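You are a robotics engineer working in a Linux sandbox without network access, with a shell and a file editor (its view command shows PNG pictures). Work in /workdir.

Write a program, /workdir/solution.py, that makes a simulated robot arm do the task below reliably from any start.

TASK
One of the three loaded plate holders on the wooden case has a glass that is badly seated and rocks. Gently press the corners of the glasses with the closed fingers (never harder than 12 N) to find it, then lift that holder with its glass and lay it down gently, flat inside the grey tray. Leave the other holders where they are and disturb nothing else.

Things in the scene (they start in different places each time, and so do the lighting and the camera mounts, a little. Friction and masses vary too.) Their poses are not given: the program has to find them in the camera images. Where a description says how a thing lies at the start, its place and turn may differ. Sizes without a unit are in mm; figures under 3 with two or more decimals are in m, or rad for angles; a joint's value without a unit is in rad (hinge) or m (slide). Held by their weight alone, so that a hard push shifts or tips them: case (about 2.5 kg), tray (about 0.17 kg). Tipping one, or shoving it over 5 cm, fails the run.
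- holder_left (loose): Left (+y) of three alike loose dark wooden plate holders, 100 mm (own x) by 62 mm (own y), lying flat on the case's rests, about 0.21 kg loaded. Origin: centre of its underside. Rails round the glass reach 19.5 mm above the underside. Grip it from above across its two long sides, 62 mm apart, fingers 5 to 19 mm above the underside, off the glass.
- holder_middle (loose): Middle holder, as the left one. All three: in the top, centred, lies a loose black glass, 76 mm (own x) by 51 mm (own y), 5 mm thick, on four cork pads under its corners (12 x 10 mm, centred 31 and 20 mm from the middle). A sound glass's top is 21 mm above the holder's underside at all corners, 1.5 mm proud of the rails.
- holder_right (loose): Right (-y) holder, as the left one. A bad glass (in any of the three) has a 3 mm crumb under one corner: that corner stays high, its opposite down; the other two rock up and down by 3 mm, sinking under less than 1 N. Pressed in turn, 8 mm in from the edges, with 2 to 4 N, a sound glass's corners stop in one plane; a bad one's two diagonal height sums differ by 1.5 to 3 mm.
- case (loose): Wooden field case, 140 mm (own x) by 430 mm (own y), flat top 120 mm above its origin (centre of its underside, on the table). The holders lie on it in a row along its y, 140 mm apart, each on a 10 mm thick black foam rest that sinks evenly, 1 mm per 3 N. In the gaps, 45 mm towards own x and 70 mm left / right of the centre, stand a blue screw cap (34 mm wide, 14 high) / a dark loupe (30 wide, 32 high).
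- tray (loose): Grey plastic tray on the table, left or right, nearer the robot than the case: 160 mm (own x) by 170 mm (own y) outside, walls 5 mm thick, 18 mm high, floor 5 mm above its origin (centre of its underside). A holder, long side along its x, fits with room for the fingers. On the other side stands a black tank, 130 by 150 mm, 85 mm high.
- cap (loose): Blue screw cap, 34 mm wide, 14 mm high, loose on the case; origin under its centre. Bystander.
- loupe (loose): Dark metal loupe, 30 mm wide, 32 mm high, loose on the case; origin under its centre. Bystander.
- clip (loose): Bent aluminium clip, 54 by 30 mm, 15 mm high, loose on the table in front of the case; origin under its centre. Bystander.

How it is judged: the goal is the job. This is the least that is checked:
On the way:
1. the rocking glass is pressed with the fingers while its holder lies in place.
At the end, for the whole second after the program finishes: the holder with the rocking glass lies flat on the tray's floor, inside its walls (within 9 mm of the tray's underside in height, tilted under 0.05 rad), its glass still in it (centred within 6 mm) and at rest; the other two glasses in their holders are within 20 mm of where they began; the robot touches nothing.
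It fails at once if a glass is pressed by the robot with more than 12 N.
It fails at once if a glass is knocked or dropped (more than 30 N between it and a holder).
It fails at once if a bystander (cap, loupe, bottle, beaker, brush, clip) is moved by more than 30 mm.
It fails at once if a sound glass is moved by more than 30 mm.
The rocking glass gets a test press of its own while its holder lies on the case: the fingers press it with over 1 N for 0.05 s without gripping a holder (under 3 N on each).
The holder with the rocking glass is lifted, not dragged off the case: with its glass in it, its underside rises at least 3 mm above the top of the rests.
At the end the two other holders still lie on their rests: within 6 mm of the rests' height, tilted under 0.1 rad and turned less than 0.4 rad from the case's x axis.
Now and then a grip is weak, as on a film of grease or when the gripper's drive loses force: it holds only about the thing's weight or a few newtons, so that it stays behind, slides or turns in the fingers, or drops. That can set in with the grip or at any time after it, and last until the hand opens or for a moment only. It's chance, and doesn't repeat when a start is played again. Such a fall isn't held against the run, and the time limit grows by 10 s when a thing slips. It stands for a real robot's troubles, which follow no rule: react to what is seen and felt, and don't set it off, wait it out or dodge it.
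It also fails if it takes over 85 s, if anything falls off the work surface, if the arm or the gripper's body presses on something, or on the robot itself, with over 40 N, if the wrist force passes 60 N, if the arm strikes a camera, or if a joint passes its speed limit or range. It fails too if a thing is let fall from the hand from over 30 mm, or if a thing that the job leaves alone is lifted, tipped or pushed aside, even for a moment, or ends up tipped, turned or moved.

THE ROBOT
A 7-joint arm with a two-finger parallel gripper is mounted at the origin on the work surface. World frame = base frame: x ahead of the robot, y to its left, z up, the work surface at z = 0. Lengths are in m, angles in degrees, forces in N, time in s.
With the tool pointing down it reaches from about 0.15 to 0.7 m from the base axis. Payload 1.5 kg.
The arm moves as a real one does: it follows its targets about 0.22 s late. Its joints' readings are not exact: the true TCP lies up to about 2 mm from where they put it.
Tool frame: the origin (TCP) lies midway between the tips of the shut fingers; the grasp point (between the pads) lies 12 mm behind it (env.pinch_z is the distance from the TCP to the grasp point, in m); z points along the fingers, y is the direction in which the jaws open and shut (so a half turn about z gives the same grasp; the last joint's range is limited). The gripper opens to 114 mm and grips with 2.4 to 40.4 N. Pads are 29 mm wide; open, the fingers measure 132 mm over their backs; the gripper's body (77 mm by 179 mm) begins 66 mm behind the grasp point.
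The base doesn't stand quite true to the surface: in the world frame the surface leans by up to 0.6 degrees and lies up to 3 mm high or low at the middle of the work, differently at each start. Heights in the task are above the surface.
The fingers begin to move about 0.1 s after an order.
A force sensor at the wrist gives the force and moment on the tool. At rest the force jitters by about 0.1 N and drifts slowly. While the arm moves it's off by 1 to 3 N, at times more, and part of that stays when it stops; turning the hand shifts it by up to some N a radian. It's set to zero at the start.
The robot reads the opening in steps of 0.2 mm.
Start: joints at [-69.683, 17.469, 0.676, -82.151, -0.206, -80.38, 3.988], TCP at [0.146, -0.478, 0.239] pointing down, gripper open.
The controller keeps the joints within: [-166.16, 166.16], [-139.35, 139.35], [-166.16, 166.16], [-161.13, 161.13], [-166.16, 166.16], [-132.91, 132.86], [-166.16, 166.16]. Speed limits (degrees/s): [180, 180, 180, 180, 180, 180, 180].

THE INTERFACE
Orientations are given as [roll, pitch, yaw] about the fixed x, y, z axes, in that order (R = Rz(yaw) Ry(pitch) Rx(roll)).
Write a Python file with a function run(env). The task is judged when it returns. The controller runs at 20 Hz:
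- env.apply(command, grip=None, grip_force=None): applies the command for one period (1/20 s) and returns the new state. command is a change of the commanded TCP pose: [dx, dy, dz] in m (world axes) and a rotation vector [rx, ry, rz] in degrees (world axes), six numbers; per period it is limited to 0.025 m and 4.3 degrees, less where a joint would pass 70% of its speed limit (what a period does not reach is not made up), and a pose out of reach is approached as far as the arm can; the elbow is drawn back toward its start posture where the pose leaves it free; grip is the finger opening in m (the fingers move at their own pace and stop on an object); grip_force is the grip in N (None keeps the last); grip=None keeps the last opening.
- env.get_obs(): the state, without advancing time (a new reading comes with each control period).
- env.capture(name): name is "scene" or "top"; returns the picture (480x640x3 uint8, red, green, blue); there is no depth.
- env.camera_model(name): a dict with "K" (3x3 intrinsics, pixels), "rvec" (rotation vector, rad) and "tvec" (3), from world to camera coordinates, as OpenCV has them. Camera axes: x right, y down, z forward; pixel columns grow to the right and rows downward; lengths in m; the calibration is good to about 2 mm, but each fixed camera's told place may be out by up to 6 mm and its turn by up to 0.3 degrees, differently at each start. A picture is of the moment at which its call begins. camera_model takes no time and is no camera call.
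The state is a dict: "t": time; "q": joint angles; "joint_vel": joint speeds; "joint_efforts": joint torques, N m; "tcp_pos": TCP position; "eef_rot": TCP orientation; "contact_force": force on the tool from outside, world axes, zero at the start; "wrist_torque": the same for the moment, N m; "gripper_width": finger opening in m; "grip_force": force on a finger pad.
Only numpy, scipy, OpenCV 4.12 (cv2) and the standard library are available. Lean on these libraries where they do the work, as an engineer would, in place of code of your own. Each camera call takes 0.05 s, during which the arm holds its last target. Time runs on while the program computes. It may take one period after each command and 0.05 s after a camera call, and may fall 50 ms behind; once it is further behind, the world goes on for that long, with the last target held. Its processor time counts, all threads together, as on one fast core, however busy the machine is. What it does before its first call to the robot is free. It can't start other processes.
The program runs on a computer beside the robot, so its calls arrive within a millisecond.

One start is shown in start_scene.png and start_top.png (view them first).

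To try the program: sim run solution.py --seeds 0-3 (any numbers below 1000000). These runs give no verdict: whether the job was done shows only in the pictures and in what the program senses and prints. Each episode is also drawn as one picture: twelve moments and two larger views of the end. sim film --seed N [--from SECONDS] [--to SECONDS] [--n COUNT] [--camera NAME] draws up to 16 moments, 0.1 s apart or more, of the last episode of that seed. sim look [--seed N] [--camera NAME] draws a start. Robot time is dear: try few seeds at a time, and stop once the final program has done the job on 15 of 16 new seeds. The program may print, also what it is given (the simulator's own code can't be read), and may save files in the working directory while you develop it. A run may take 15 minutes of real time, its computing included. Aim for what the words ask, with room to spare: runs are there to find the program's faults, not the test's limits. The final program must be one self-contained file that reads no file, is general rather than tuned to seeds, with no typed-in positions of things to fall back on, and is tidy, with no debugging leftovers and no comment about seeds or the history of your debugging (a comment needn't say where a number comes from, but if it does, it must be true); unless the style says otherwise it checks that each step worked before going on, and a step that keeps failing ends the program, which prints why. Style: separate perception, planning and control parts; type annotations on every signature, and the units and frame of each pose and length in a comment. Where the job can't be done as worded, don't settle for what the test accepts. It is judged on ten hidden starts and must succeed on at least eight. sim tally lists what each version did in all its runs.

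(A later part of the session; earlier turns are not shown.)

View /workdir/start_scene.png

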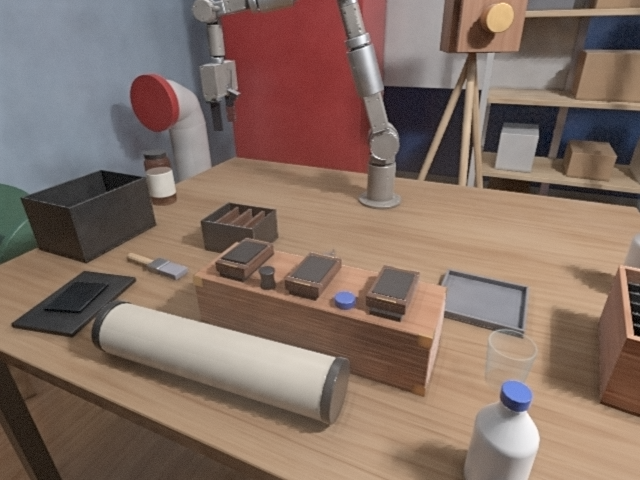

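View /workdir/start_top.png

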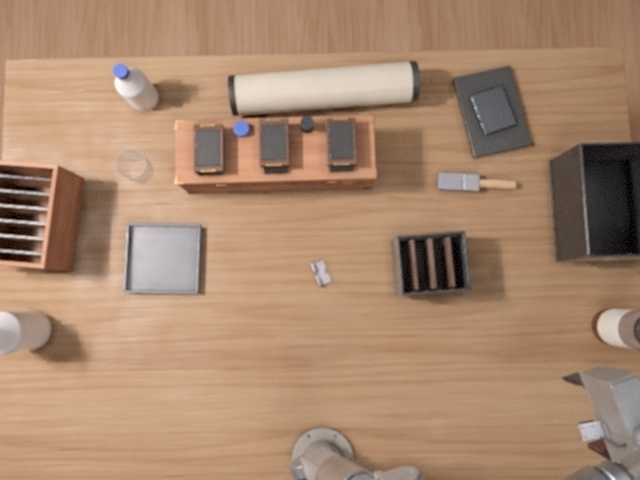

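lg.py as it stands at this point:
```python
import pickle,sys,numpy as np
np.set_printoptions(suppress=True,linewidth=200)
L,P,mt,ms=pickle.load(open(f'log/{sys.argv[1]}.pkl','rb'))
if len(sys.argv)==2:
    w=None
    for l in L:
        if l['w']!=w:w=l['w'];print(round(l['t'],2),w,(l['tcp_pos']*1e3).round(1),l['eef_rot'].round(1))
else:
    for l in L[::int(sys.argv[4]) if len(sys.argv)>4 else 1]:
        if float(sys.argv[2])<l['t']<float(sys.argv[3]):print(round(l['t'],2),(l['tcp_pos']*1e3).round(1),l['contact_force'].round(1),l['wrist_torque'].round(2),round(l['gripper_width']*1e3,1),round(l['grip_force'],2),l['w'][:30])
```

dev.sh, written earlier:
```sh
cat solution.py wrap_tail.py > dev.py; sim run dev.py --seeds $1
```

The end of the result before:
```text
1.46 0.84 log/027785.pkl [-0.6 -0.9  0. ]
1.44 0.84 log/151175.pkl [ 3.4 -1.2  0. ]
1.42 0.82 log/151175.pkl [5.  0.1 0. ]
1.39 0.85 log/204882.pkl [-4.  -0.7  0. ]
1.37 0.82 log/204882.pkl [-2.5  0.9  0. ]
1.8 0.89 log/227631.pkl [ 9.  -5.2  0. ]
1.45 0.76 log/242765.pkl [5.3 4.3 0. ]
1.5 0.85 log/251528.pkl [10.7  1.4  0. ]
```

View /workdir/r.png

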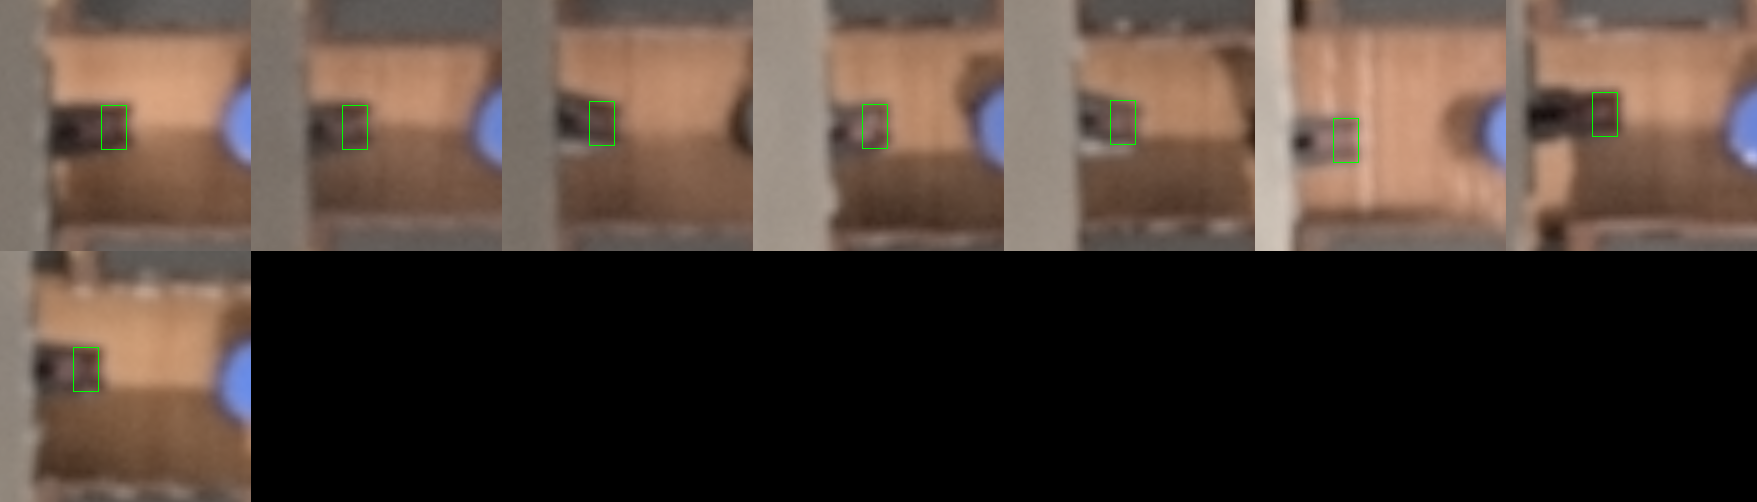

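```bash
cd /workdir; sh dev.sh 6,7,9,4 2>&1 || true
```

```text
seed 6: ran (49.23 s, 1.43 s of it while the program computed)
  peaks (forces smoothed over 0.04 s; joint_speed as a share of its limit): {'wrist_N': 6.41, 'joint_speed': 0.41}
  printed:
    shift [6.  1.9 0. ] [[0.554, -0.158], [0.572, -0.028], [0.581, 0.117]]
    right glass: diagonals differ by 0.06 mm
    middle glass: diagonals differ by 1.72 mm
    giving up: cannot see the holder lying face up with its glass in it
    log 070047
seed 7: ran (49.68 s, 0.72 s of it while the program computed)
  peaks (forces smoothed over 0.04 s; joint_speed as a share of its limit): {'wrist_N': 4.08, 'joint_speed': 0.5}
  printed:
    shift [3.5 0.8 0. ] [[0.647, -0.072], [0.666, 0.067], [0.663, 0.212]]
    right glass: diagonals differ by 0.02 mm
    middle glass: diagonals differ by 2.03 mm
    seen 48.4 [ 0.424 -0.295  0.005] 5.2 others moved [(0.2, -0.1), (0.1, -0.1)]
    done: the middle holder lies in the tray
    log 103130
seed 9: ran (62.67 s, 0.52 s of it while the program computed)
  peaks (forces smoothed over 0.04 s; joint_speed as a share of its limit): {'wrist_N': 4.73, 'joint_speed': 0.38}
  printed:
    shift [-4.  -0.2  0. ] [[0.653, -0.121], [0.646, 0.014], [0.653, 0.159]]
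    right glass: diagonals differ by 0.13 mm
    middle glass: diagonals differ by 0.11 mm
    left glass: diagonals differ by 1.76 mm
    seen 61.4 [ 0.398 -0.3    0.005] -6.3 others moved [(0.2, -0.5), (0.1, -0.3)]
    done: the left holder lies in the tray
    log 204882
seed 4: ran (60.92 s, 0.77 s of it while the program computed)
  peaks (forces smoothed over 0.04 s; joint_speed as a share of its limit): {'wrist_N': 8.1, 'joint_speed': 0.47}
  printed:
    shift [ 4.9 -1.4  0. ] [[0.601, -0.043], [0.622, 0.092], [0.629, 0.231]]
    right glass: diagonals differ by 0.01 mm
    middle glass: diagonals differ by 0.07 mm
    left glass: diagonals differ by 2.12 mm
    seen 59.6 [ 0.363 -0.222  0.005] -1.3 others moved [(0.1, 0.1), (0.1, -0.0)]
    done: the left holder lies in the tray
    log 163849
seed 4 drawn, picture: /workdir/pics/film_23_4.png
seed 6 drawn, picture: /workdir/pics/film_23_6.png
seed 7 drawn, picture: /workdir/pics/film_23_7.png
seed 9 drawn, picture: /workdir/pics/film_23_9.png
4 run
```

```bash
cd /workdir; python3 lg.py 070047 | tail -22; python3 lg.py 070047 35 46 2;  python3 lg.py 163849 53 58 2
```

View /workdir/pics/film_23_6.png

```text
32.01 move<travel<pick<do_job [544.5  -8.5 154.4] [179.6   0.4  -0.8]
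32.51 arrive<travel<pick<do_job [569.1 -22.1 169.4] [179.7  -0.4  -1. ]
32.91 hold<set_fingers<pick<do_job [575.7 -25.9 168.5] [179.7  -0.1  -0.9]
33.11 hold<lower<pick<do_job [575.8 -24.6 168.4] [179.7  -0.   -0.7]
33.26 move<lower<pick<do_job [575.8 -24.9 168.4] [179.7  -0.   -0.7]
34.41 hold<settle<pick<do_job [575.7 -26.6 141.7] [179.7  -0.   -0.9]
34.61 settle<pick<do_job<run [575.7 -26.7 139.8] [179.7  -0.   -0.9]
34.71 hold<set_fingers<pick<do_job [575.8 -26.5 139.6] [179.7  -0.   -0.9]
35.16 move<pick<do_job<run [575.8 -25.9 139.4] [179.7  -0.   -0.9]
36.06 hold<pick<do_job<run [575.4 -26.2 157.2] [179.7   0.1  -0.9]
36.36 move<carry_to_tray<do_job<run [575.6 -26.3 159.1] [179.7  -0.   -0.9]
39.56 hold<lower<set_down<carry_to_tray [ 343.5 -344.2   61.1] [179.5  -0.2   6.6]
39.71 move<lower<set_down<carry_to_tray [ 343.3 -346.8   60. ] [179.6  -0.1   6.8]
40.76 hold<set_down<carry_to_tray<do_job [ 342.8 -347.9   27.7] [179.7   0.    6.7]
40.96 hold<lower<set_down<carry_to_tray [ 343.  -348.1   25. ] [179.7  -0.    6.7]
41.11 move<lower<set_down<carry_to_tray [ 343.1 -348.2   24.6] [179.7  -0.    6.7]
42.56 lower<set_down<carry_to_tray<do_job [ 343.2 -348.3   15.7] [179.7  -0.    6.7]
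42.61 hold<lower<set_down<carry_to_tray [ 343.2 -348.3   15.7] [179.7  -0.    6.7]
42.91 hold<set_fingers<set_down<carry_to_tray [ 343.2 -348.3   15.7] [179.7   0.    6.7]
43.46 hold<set_fingers<withdraw<do_job [ 342.9 -348.1   15.1] [179.7   0.    6.7]
43.56 move<withdraw<do_job<run [ 342.8 -348.1   15. ] [179.8   0.    6.7]
46.11 hold<withdraw<do_job<run [225.3 -11.2 219.1] [179.6  -0.7  -0.1]
35.01 [575.8 -25.9 139.4] [-1.9  0.1  0.5] [ 0.16  0.06 -0.04] 61.8 25.01 hold<set_fingers<pick<do_job
35.11 [575.8 -25.9 139.4] [-1.7 -0.1  0.1] [ 0.07  0.05 -0.04] 61.8 25.0 hold<set_fingers<pick<do_job
35.21 [575.8 -25.9 139.4] [-1.7  0.1  0.1] [ 0.1   0.06 -0.05] 61.8 25.0 move<pick<do_job<run
35.31 [575.8 -25.9 139.4] [-1.8  0.2  0.2] [ 0.12  0.05 -0.04] 61.8 25.0 move<pick<do_job<run
35.41 [575.8 -25.9 139.4] [-1.6 -0.1 -0.1] [ 0.11  0.01 -0.05] 61.8 25.0 move<pick<do_job<run
35.51 [575.2 -26.  139.5] [ 0.  -0.  -0.8] [ 0.1  -0.25 -0.04] 61.8 25.0 move<pick<do_job<run
35.61 [572.6 -26.4 140.4] [-1.5 -0.2 -3.1] [ 0.02  0.04 -0.02] 61.8 24.99 move<pick<do_job<run
35.71 [571.9 -26.4 143.1] [-1.5  0.  -3.5] [ 0.03  0.05 -0.04] 61.8 24.99 move<pick<do_job<run
35.81 [573.9 -26.3 148.2] [-1.9 -0.3 -3.4] [ 0.01  0.04 -0.02] 61.8 24.99 move<pick<do_job<run
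35.91 [575.9 -26.  153. ] [-0.9 -0.1 -2.4] [ 0.03 -0.01 -0.04] 61.8 24.99 move<pick<do_job<run
36.01 [575.3 -26.1 156.2] [-1.7 -0.2 -2.7] [ 0.02  0.05 -0.04] 61.8 24.99 move<pick<do_job<run
36.11 [575.5 -26.2 157.9] [-2.3 -0.2 -1.8] [ 0.02  0.04 -0.04] 61.8 24.99 hold<pick<do_job<run
36.21 [575.6 -26.2 158.7] [-1.7 -0.2 -2.2] [ 0.03  0.05 -0.03] 61.8 24.99 hold<pick<do_job<run
36.31 [575.6 -26.3 159. ] [-1.9 -0.4 -2.6] [ 0.01  0.04 -0.05] 61.8 24.99 hold<pick<do_job<run
36.41 [575.7 -26.3 159.2] [-1.7 -0.5 -2.9] [ 0.02  0.04 -0.05] 61.8 24.99 move<carry_to_tray<do_job<run
36.51 [575.7 -26.3 159.4] [-1.7 -0.2 -2.5] [ 0.03  0.03 -0.05] 61.8 24.99 move<carry_to_tray<do_job<run
36.61 [575.9 -26.3 160.9] [-2.2 -0.6 -2.3] [ 0.03  0.03 -0.04] 61.8 24.99 move<carry_to_tray<do_job<run
36.71 [571.8 -26.1 161. ] [-1.8  0.2 -1.9] [ 0.02  0.02 -0.04] 61.8 24.99 move<carry_to_tray<do_job<run
36.81 [562.2 -26.1 160.4] [-1.7 -0.7 -2.1] [ 0.01 -0.03 -0.04] 61.8 24.99 move<carry_to_tray<do_job<run
36.91 [548.8 -26.1 160.5] [-2.3  0.6 -2.7] [ 0.   -0.01 -0.03] 61.8 24.99 move<carry_to_tray<do_job<run
37.01 [532.2 -25.7 160.9] [-1.5 -0.5 -1. ] [ 0.02  0.02 -0.03] 61.8 24.99 move<carry_to_tray<do_job<run
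37.11 [513.8 -25.4 161.2] [-2.6 -1.8 -1.1] [ 0.01  0.03 -0.04] 61.8 24.99 move<carry_to_tray<do_job<run
37.21 [494.5 -25.  161.5] [-1.3  0.5 -2.2] [ 0.02  0.03 -0.03] 61.8 24.99 move<carry_to_tray<do_job<run
37.31 [475.1 -24.9 161.4] [-2.4 -0.8 -2.4] [ 0.01  0.03 -0.04] 61.8 24.99 move<carry_to_tray<do_job<run
37.41 [455.7 -26.3 160. ] [-1.3  0.1 -2.2] [ 0.04  0.05 -0.03] 61.8 24.99 move<carry_to_tray<do_job<run
37.51 [440.6 -30.4 156.1] [-2.2 -0.9 -1.2] [-0.01  0.05 -0.03] 61.8 24.99 move<carry_to_tray<do_job<run
37.61 [429.4 -37.  149.2] [-1.1  1.9 -1.2] [ 0.06  0.09 -0.04] 61.8 24.99 move<carry_to_tray<do_job<run
37.71 [421.7 -47.7 139.5] [-2.1 -0.8 -2.3] [ 0.03  0.06 -0.03] 61.8 24.99 move<carry_to_tray<do_job<run
37.81 [416.6 -60.6 129.9] [-1.  -0.8 -1.6] [ 0.01  0.04 -0.04] 61.8 24.99 move<carry_to_tray<do_job<run
37.91 [412.3 -74.5 118.1] [-1.7 -0.  -4.4] [ 0.01  0.06 -0.05] 61.8 24.99 move<carry_to_tray<do_job<run
38.01 [408.6 -88.9 105.6] [-2.1 -0.2 -1.7] [ 0.02  0.04 -0.04] 61.8 24.99 move<carry_to_tray<do_job<run
38.11 [ 404.9 -103.7   93.3] [-1.8 -0.  -1.9] [ 0.03  0.06 -0.04] 61.8 24.99 move<carry_to_tray<do_job<run
38.21 [ 401.1 -119.    82.5] [-2.3  1.2 -2.7] [ 0.03  0.04 -0.05] 61.8 24.99 move<carry_to_tray<do_job<run
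38.31 [ 397.1 -135.4   74.3] [-1.2  0.9 -2.5] [ 0.03  0.05 -0.04] 61.8 24.99 move<carry_to_tray<do_job<run
38.41 [ 392.9 -153.    68.9] [-0.5 -2.  -2. ] [ 0.01  0.03 -0.05] 61.8 24.99 move<carry_to_tray<do_job<run
38.51 [ 387.4 -171.2   64.8] [-2.5 -0.2 -3. ] [ 0.02  0.03 -0.04] 61.8 24.99 move<carry_to_tray<do_job<run
38.61 [ 380.8 -189.3   63.3] [-0.9 -0.5 -2.4] [ 0.02  0.07 -0.05] 61.8 24.99 move<carry_to_tray<do_job<run
38.71 [ 376.8 -208.7   62.7] [-0.1  0.  -0.9] [ 0.01  0.04 -0.04] 61.8 24.99 move<carry_to_tray<do_job<run
38.81 [ 372.4 -228.1   62.6] [-1.4  0.1 -0.6] [ 0.01  0.04 -0.04] 61.8 24.99 move<carry_to_tray<do_job<run
38.91 [ 367.6 -247.3   62.5] [ 1.9  0.7 -3.7] [ 0.01  0.04 -0.04] 61.8 24.99 move<carry_to_tray<do_job<run
39.01 [ 362.6 -266.8   62.5] [-1.1  0.7 -3.6] [ 0.01  0.06 -0.04] 61.8 24.99 move<carry_to_tray<do_job<run
39.11 [ 357.4 -286.6   62.7] [-3.5 -0.  -1.6] [ 0.02  0.04 -0.04] 61.8 24.99 move<carry_to_tray<do_job<run
39.21 [ 351.9 -306.    62.8] [-2.  -0.7 -0.8] [-0.    0.03 -0.04] 61.8 24.99 move<carry_to_tray<do_job<run
39.31 [ 346.8 -323.7   62.8] [-2.1 -0.8 -3.2] [-0.06  0.07 -0.04] 61.8 24.99 move<carry_to_tray<do_job<run
39.41 [ 345.1 -335.8   62.6] [-3.4 -0.5 -2.1] [-0.06  0.05 -0.05] 61.8 24.99 move<carry_to_tray<do_job<run
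39.51 [ 343.8 -342.4   61.6] [-1.6 -0.4 -1.9] [-0.03  0.05 -0.04] 61.8 24.99 move<carry_to_tray<do_job<run
39.61 [ 343.3 -345.5   60.6] [-2.2 -1.  -2.7] [-0.02  0.06 -0.05] 61.8 24.99 hold<lower<set_down<carry_to_t
39.71 [ 343.3 -346.8   60. ] [-1.9 -0.5 -3. ] [ 0.01  0.05 -0.05] 61.8 24.99 move<lower<set_down<carry_to_t
39.81 [ 343.3 -347.4   59.5] [-1.9 -0.5 -2.2] [-0.01  0.03 -0.04] 61.8 24.99 move<lower<set_down<carry_to_t
39.91 [ 343.  -347.3   58.4] [-1.7 -0.3 -2.8] [ 0.01  0.02 -0.04] 61.8 24.99 move<lower<set_down<carry_to_t
40.01 [ 343.4 -347.8   56.6] [-1.6  0.1 -2.2] [ 0.06  0.09 -0.05] 61.8 24.99 move<lower<set_down<carry_to_t
40.11 [ 346.  -350.4   53.6] [-0.4 -1.2 -1.9] [-0.11 -0.06 -0.04] 61.8 24.99 move<lower<set_down<carry_to_t
40.21 [ 344.2 -348.8   49.4] [-2.2 -0.8 -1.3] [-0.01  0.04 -0.04] 61.8 24.99 move<lower<set_down<carry_to_t
40.31 [ 342.8 -347.8   45. ] [-2.7 -0.5 -1.8] [ 0.03  0.06 -0.04] 61.8 24.99 move<lower<set_down<carry_to_t
40.41 [ 343.5 -348.5   41. ] [-1.9 -1.2 -2.2] [ 0.    0.04 -0.04] 61.8 24.99 move<lower<set_down<carry_to_t
40.51 [ 343.3 -348.4   36.9] [-1.3 -1.3 -2. ] [-0.    0.04 -0.04] 61.8 24.99 move<lower<set_down<carry_to_t
40.61 [ 343.  -348.1   32.9] [-1.  -0.  -1.9] [ 0.01  0.04 -0.05] 61.8 24.99 move<lower<set_down<carry_to_t
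40.71 [ 342.8 -347.9   29.1] [-2.1 -1.  -2.4] [ 0.    0.03 -0.04] 61.8 24.99 move<lower<set_down<carry_to_t
40.81 [ 342.8 -347.9   26.6] [-1.8 -0.6 -2.6] [ 0.01  0.05 -0.04] 61.8 24.99 hold<set_down<carry_to_tray<do
40.91 [ 342.9 -348.1   25.4] [-1.6 -0.4 -2.4] [ 0.01  0.04 -0.06] 61.8 24.99 hold<set_down<carry_to_tray<do
41.01 [ 343.  -348.2   24.8] [-1.6 -0.3 -2.3] [-0.    0.06 -0.04] 61.8 24.99 hold<lower<set_down<carry_to_t
41.11 [ 343.1 -348.2   24.6] [-1.9 -0.5 -2.7] [ 0.01  0.03 -0.05] 61.8 24.99 move<lower<set_down<carry_to_t
41.21 [ 343.1 -348.2   24.5] [-1.8 -0.6 -2.3] [-0.    0.04 -0.05] 61.8 24.99 move<lower<set_down<carry_to_t
41.31 [ 343.1 -348.2   24.3] [-1.8 -0.6 -2.3] [ 0.    0.03 -0.04] 61.8 24.99 move<lower<set_down<carry_to_t
41.41 [ 343.1 -348.2   23.7] [-1.8 -0.3 -2.1] [ 0.01  0.04 -0.05] 61.8 24.99 move<lower<set_down<carry_to_t
41.51 [ 343.1 -348.2   23. ] [-2.  -0.6 -2.7] [ 0.01  0.04 -0.05] 61.8 24.99 move<lower<set_down<carry_to_t
41.61 [ 343.1 -348.2   22.2] [-1.8 -0.1 -2.3] [ 0.01  0.05 -0.05] 61.8 24.99 move<lower<set_down<carry_to_t
41.71 [ 343.1 -348.2   21.4] [-1.6 -0.4 -2.4] [ 0.02  0.04 -0.04] 61.8 24.99 move<lower<set_down<carry_to_t
41.81 [ 343.1 -348.2   20.6] [-1.6 -0.1 -2.3] [ 0.01  0.06 -0.06] 61.8 24.99 move<lower<set_down<carry_to_t
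41.91 [ 343.1 -348.2   19.8] [-1.7 -0.3 -2.6] [ 0.01  0.05 -0.04] 61.8 24.99 move<lower<set_down<carry_to_t
42.01 [ 343.1 -348.2   19. ] [-1.9 -0.7 -2.6] [ 0.01  0.05 -0.05] 61.8 24.99 move<lower<set_down<carry_to_t
42.11 [ 343.1 -348.2   18.2] [-1.9 -0.6 -2.1] [ 0.    0.04 -0.04] 61.8 24.99 move<lower<set_down<carry_to_t
42.21 [ 343.1 -348.2   17.4] [-2.  -0.3 -2.4] [ 0.02  0.04 -0.05] 61.8 24.99 move<lower<set_down<carry_to_t
42.31 [ 343.1 -348.2   16.7] [-1.7 -0.2 -2.5] [ 0.01  0.05 -0.05] 61.8 24.99 move<lower<set_down<carry_to_t
42.41 [ 343.1 -348.2   15.8] [-1.7 -0.4 -2.4] [ 0.01  0.05 -0.04] 61.8 24.99 move<lower<set_down<carry_to_t
42.51 [ 343.2 -348.3   15.7] [-2.2  0.6  2. ] [ 0.15  0.15 -0.04] 61.8 24.99 move<lower<set_down<carry_to_t
42.61 [ 343.2 -348.3   15.7] [-2.8  0.9  4.8] [ 0.29  0.25 -0.05] 61.8 25.0 hold<lower<set_down<carry_to_t
42.71 [ 343.2 -348.3   15.7] [-2.9  1.3  5.3] [ 0.29  0.28 -0.05] 61.8 24.99 hold<lower<set_down<carry_to_t
42.81 [ 343.2 -348.3   15.7] [-3.2  1.2  5.6] [ 0.3   0.29 -0.04] 61.8 24.99 hold<lower<set_down<carry_to_t
42.91 [ 343.2 -348.3   15.7] [-3.1  1.3  6. ] [ 0.28  0.29 -0.05] 61.8 24.99 hold<set_fingers<set_down<carr
43.01 [ 344.1 -348.9   15.1] [-1.5 -0.5 -0.8] [ 0.01  0.03 -0.04] 64.2 0.0 hold<set_fingers<set_down<carr
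43.11 [ 344.6 -349.5   15.1] [-1.7 -0.5 -0.2] [ 0.01 -0.   -0.05] 74.0 0.0 hold<set_fingers<set_down<carr
43.21 [ 342.5 -348.    15.1] [-2.1  0.1  0. ] [ 0.02  0.05 -0.05] 82.4 0.0 hold<set_fingers<set_down<carr
43.31 [ 342.7 -348.2   15.2] [-1.7 -0.7  0.2] [ 0.    0.03 -0.04] 83.8 0.0 hold<set_fingers<set_down<carr
43.41 [ 342.9 -348.2   15.1] [-1.5 -0.5  0.2] [-0.    0.05 -0.04] 84.0 0.0 hold<set_fingers<set_down<carr
43.51 [ 342.9 -348.1   15.1] [-1.4 -0.7  0. ] [ 0.01  0.04 -0.03] 84.0 0.0 hold<set_fingers<withdraw<do_j
43.61 [ 342.8 -348.    15. ] [-1.7 -0.4 -0.2] [-0.    0.05 -0.04] 84.0 0.0 move<withdraw<do_job<run
43.71 [ 342.7 -347.9   15.2] [-1.6 -0.  -0.1] [ 0.    0.03 -0.05] 84.0 0.0 move<withdraw<do_job<run
43.81 [ 341.9 -347.2   17.2] [-1.3  0.  -0.1] [ 0.01  0.03 -0.03] 84.0 0.0 move<withdraw<do_job<run
43.91 [ 340.7 -346.1   20.7] [-1.7 -0.1  0.1] [ 0.01  0.05 -0.04] 84.0 0.0 move<withdraw<do_job<run
44.01 [ 341.6 -347.    25.2] [-1.5 -0.7  0.2] [-0.01  0.04 -0.04] 84.0 0.0 move<withdraw<do_job<run
44.11 [ 342.4 -347.6   28.3] [-1.5 -0.1  0.1] [ 0.02  0.04 -0.04] 84.0 0.0 move<withdraw<do_job<run
44.21 [ 342.6 -347.7   30.4] [-1.5 -0.8 -0.2] [ 0.01  0.04 -0.04] 84.0 0.0 move<withdraw<do_job<run
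44.31 [ 342.5 -347.6   34.7] [-1.8 -0.5 -1.4] [ 0.01  0.04 -0.05] 84.0 0.0 move<withdraw<do_job<run
44.41 [ 342.5 -347.6   45.9] [-1.3 -0.6 -0.5] [ 0.01  0.03 -0.05] 84.0 0.0 move<withdraw<do_job<run
44.51 [ 342.9 -347.9   65.9] [-3.1 -0.2 -1.4] [-0.    0.04 -0.05] 84.0 0.0 move<withdraw<do_job<run
44.61 [ 343.6 -348.4   93.2] [-1.4  0.2 -0.7] [ 0.02  0.03 -0.05] 84.0 0.0 move<withdraw<do_job<run
44.71 [ 344.1 -348.8  124.5] [-1.1 -1.  -1.7] [ 0.01  0.03 -0.04] 84.0 0.0 move<withdraw<do_job<run
44.81 [ 344.6 -348.3  155.5] [ 0.8 -2.4  0.2] [-0.08 -0.03 -0.06] 84.0 0.0 move<withdraw<do_job<run
44.91 [ 340.6 -340.4  181.5] [-3.  -0.5 -1.3] [-0.07  0.02 -0.04] 84.0 0.0 move<withdraw<do_job<run
45.01 [ 336.1 -324.9  200.9] [-2.  -1.3 -0. ] [-0.11 -0.05 -0.03] 84.0 0.0 move<withdraw<do_job<run
45.11 [ 328.  -300.   211.3] [-0.9 -2.6  0.8] [-0.02  0.03 -0.04] 84.0 0.0 move<withdraw<do_job<run
45.21 [ 318.3 -270.3  216.2] [-2.4 -2.6  0.5] [ 0.    0.06 -0.04] 84.0 0.0 move<withdraw<do_job<run
45.31 [ 307.5 -238.2  218.4] [-1.6 -0.4 -0.3] [-0.01  0.05 -0.03] 84.0 0.0 move<withdraw<do_job<run
45.41 [ 296.1 -205.1  219.4] [-0.4 -1.1 -2.4] [ 0.01  0.03 -0.03] 84.0 0.0 move<withdraw<do_job<run
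45.51 [ 283.8 -171.9  219.8] [ 0.8  0.7 -0.6] [ 0.    0.04 -0.02] 84.0 0.0 move<withdraw<do_job<run
45.61 [ 271.7 -138.5  219.9] [-1.1  1.3  0.4] [ 0.01  0.04 -0.05] 84.0 0.0 move<withdraw<do_job<run
45.71 [ 260.3 -105.2  219.9] [-1.3  2.4  1.1] [ 0.    0.05 -0.03] 84.0 0.0 move<withdraw<do_job<run
45.81 [249.1 -72.8 219.8] [-3.   0.   2.6] [ 0.05  0.06 -0.03] 84.0 0.0 move<withdraw<do_job<run
45.91 [238.7 -44.6 219.6] [-1.1  0.3  0.7] [ 0.06  0.07 -0.05] 84.0 0.0 move<withdraw<do_job<run
53.03 [ 364.4 -223.2   58.5] [ 1.2 -0.4 -1.9] [ 0.02 -0.03  0.01] 61.8 25.0 move<lower<set_down<carry_to_t
53.13 [ 365.1 -223.7   56.7] [ 1.3  0.3 -1.9] [ 0.02 -0.05  0.02] 61.8 25.0 move<lower<set_down<carry_to_t
53.23 [ 367.1 -225.1   53.2] [ 1.1 -0.3 -2.3] [-0.01 -0.07  0.02] 61.8 25.0 move<lower<set_down<carry_to_t
53.33 [ 365.8 -224.4   49.1] [ 1.  -0.4 -2.8] [ 0.01 -0.06  0.01] 61.8 25.0 move<lower<set_down<carry_to_t
53.43 [ 363.9 -223.5   44.9] [ 0.9 -0.1 -2.3] [ 0.01 -0.01  0.02] 61.8 25.0 move<lower<set_down<carry_to_t
53.53 [ 364.2 -223.8   40.8] [ 1.  -0.7 -1.7] [ 0.01 -0.07  0.02] 61.8 25.0 move<lower<set_down<carry_to_t
53.63 [ 364.7 -224.1   36.8] [ 2.1  0.2 -1.8] [ 0.01 -0.08  0.03] 61.8 25.0 move<lower<set_down<carry_to_t
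53.73 [ 364.6 -224.    32.7] [ 2.   0.1 -3. ] [ 0.01 -0.06  0.02] 61.8 25.0 move<lower<set_down<carry_to_t
53.83 [ 364.5 -223.9   29. ] [ 0.9 -0.3 -2.5] [ 0.02 -0.06  0.01] 61.8 25.0 move<lower<set_down<carry_to_t
53.93 [ 364.3 -223.9   26.5] [ 2.1 -0.4 -2.5] [ 0.01 -0.04 -0.  ] 61.8 25.0 hold<set_down<carry_to_tray<do
54.03 [ 364.4 -223.9   25.2] [ 1.4 -0.8 -2.2] [ 0.01 -0.05  0.02] 61.8 25.0 hold<set_down<carry_to_tray<do
54.13 [ 364.4 -223.9   24.7] [ 1.1 -0.7 -2.3] [ 0.01 -0.05  0.01] 61.8 25.0 hold<lower<set_down<carry_to_t
54.23 [ 364.4 -223.9   24.5] [ 1.5 -0.2 -2.5] [ 0.01 -0.06  0.02] 61.8 25.0 move<lower<set_down<carry_to_t
54.33 [ 364.4 -223.9   24.3] [ 1.3 -0.4 -2.4] [ 0.01 -0.05  0.02] 61.8 25.0 move<lower<set_down<carry_to_t
54.43 [ 364.4 -223.9   24. ] [ 1.2 -0.5 -2.2] [ 0.01 -0.06  0.02] 61.8 25.0 move<lower<set_down<carry_to_t
54.53 [ 364.4 -223.9   23.6] [ 1.2 -0.5 -2.5] [ 0.01 -0.06  0.02] 61.8 25.0 move<lower<set_down<carry_to_t
54.63 [ 364.4 -223.9   22.9] [ 1.1 -0.5 -2.3] [ 0.01 -0.06  0.02] 61.8 25.0 move<lower<set_down<carry_to_t
54.73 [ 364.4 -223.9   22.1] [ 1.1 -0.  -2.1] [ 0.02 -0.04  0.01] 61.8 25.0 move<lower<set_down<carry_to_t
54.83 [ 364.4 -223.9   21.3] [ 0.8 -0.4 -2.1] [-0.   -0.04  0.02] 61.8 25.0 move<lower<set_down<carry_to_t
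54.93 [ 364.4 -223.9   20.5] [ 1.  -0.3 -2.1] [ 0.   -0.05  0.01] 61.8 25.0 move<lower<set_down<carry_to_t
55.03 [ 364.4 -223.9   19.7] [ 1.5 -0.4 -2.7] [ 0.01 -0.06  0.02] 61.8 25.0 move<lower<set_down<carry_to_t
55.13 [ 364.4 -223.9   18.9] [ 1.6 -0.3 -2.5] [ 0.01 -0.05  0.  ] 61.8 25.0 move<lower<set_down<carry_to_t
55.23 [ 364.4 -223.9   18.1] [ 1.3 -0.6 -2.7] [-0.01 -0.05  0.02] 61.8 25.0 move<lower<set_down<carry_to_t
55.33 [ 364.4 -223.9   17.3] [ 1.3 -0.5 -2.2] [ 0.01 -0.07  0.01] 61.8 25.0 move<lower<set_down<carry_to_t
55.43 [ 364.4 -223.9   16.8] [ 1.3 -0.2 -0.2] [ 0.09 -0.09  0.01] 61.8 25.0 move<lower<set_down<carry_to_t
55.53 [ 364.3 -223.9   16.8] [0.4 0.5 4.7] [0.19 0.07 0.01] 61.8 25.0 lower<set_down<carry_to_tray<d
55.63 [ 364.3 -223.9   16.8] [0.  0.6 6.9] [0.3  0.14 0.01] 61.8 25.0 hold<lower<set_down<carry_to_t
55.73 [ 364.3 -223.9   16.8] [0.2 0.7 7.2] [ 0.3   0.12 -0.  ] 61.8 25.0 hold<lower<set_down<carry_to_t
55.83 [ 364.3 -223.9   16.8] [0.4 0.5 7.6] [0.28 0.08 0.02] 61.8 25.0 hold<lower<set_down<carry_to_t
55.93 [ 364.3 -223.9   16.8] [0.3 0.5 8.3] [0.26 0.06 0.01] 61.8 25.0 hold<set_fingers<set_down<carr
56.03 [ 365.7 -224.8   16.3] [ 0.9 -0.5  0.9] [-0.02 -0.03  0.02] 68.8 0.0 hold<set_fingers<set_down<carr
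56.13 [ 364.3 -224.2   16. ] [ 1.4 -0.6 -0.4] [ 0.01 -0.05  0.01] 79.6 0.0 hold<set_fingers<set_down<carr
56.23 [ 363.6 -223.6   15.9] [ 1.5 -0.6 -0.4] [ 0.   -0.06  0.01] 83.4 0.0 hold<set_fingers<set_down<carr
56.33 [ 363.8 -223.7   15.9] [ 1.4 -0.3 -0.3] [-0.   -0.06  0.02] 84.0 0.0 hold<set_fingers<set_down<carr
56.43 [ 363.8 -223.7   15.9] [ 1.5 -0.7 -0.4] [ 0.02 -0.06  0.01] 84.0 0.0 hold<set_fingers<withdraw<do_j
56.53 [ 363.9 -223.7   16.1] [ 1.2 -0.6  0. ] [-0.01 -0.06  0.02] 84.0 0.0 move<withdraw<do_job<run
56.63 [ 364.1 -223.8   16.6] [ 1.5 -1.  -0.2] [ 0.01 -0.06  0.01] 84.0 0.0 move<withdraw<do_job<run
56.73 [ 364.3 -223.9   18. ] [ 2.  -0.3 -0.7] [ 0.   -0.08  0.02] 84.0 0.0 move<withdraw<do_job<run
56.83 [ 362.9 -223.2   20.6] [ 1.9 -0.7 -0.6] [ 0.01 -0.05  0.02] 84.0 0.0 move<withdraw<do_job<run
56.93 [ 361.3 -222.3   24.6] [ 0.8 -0.1 -0.5] [ 0.02 -0.04  0.  ] 84.0 0.0 move<withdraw<do_job<run
57.03 [ 363.4 -223.5   28.4] [ 1.2 -0.8  0.5] [ 0.   -0.06  0.02] 84.0 0.0 move<withdraw<do_job<run
57.13 [ 364.9 -224.2   30.6] [ 1.  -0.8  0.2] [ 0.01 -0.08  0.01] 84.0 0.0 move<withdraw<do_job<run
57.23 [ 364.3 -223.8   33.1] [ 1.1 -0.3  0. ] [ 0.02 -0.05  0.02] 84.0 0.0 move<withdraw<do_job<run
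57.33 [ 364.  -223.7   40.4] [ 1.3 -0.9 -0.8] [ 0.   -0.06  0.02] 84.0 0.0 move<withdraw<do_job<run
57.43 [ 364.2 -223.9   55.9] [ 1.5 -1.8 -1.4] [ 0.01 -0.06  0.02] 84.0 0.0 move<withdraw<do_job<run
57.53 [ 364.9 -224.1   79.8] [ 1.8  0.3 -0.5] [ 0.01 -0.07  0.02] 84.0 0.0 move<withdraw<do_job<run
57.63 [ 365.6 -224.6  109.5] [ 0.2 -1.7 -2.1] [-0.01 -0.06  0.01] 84.0 0.0 move<withdraw<do_job<run
57.73 [ 365.2 -224.5  141.1] [-0.2 -0.1  1. ] [-0.01 -0.09  0.02] 84.0 0.0 move<withdraw<do_job<run
57.83 [ 362.1 -220.4  170. ] [ 2.8 -2.2 -2.4] [-0.04 -0.1   0.02] 84.0 0.0 move<withdraw<do_job<run
57.93 [ 354.6 -208.8  192. ] [ 2.9 -3.6 -0.5] [-0.03 -0.01  0.02] 84.0 0.0 move<withdraw<do_job<run
```

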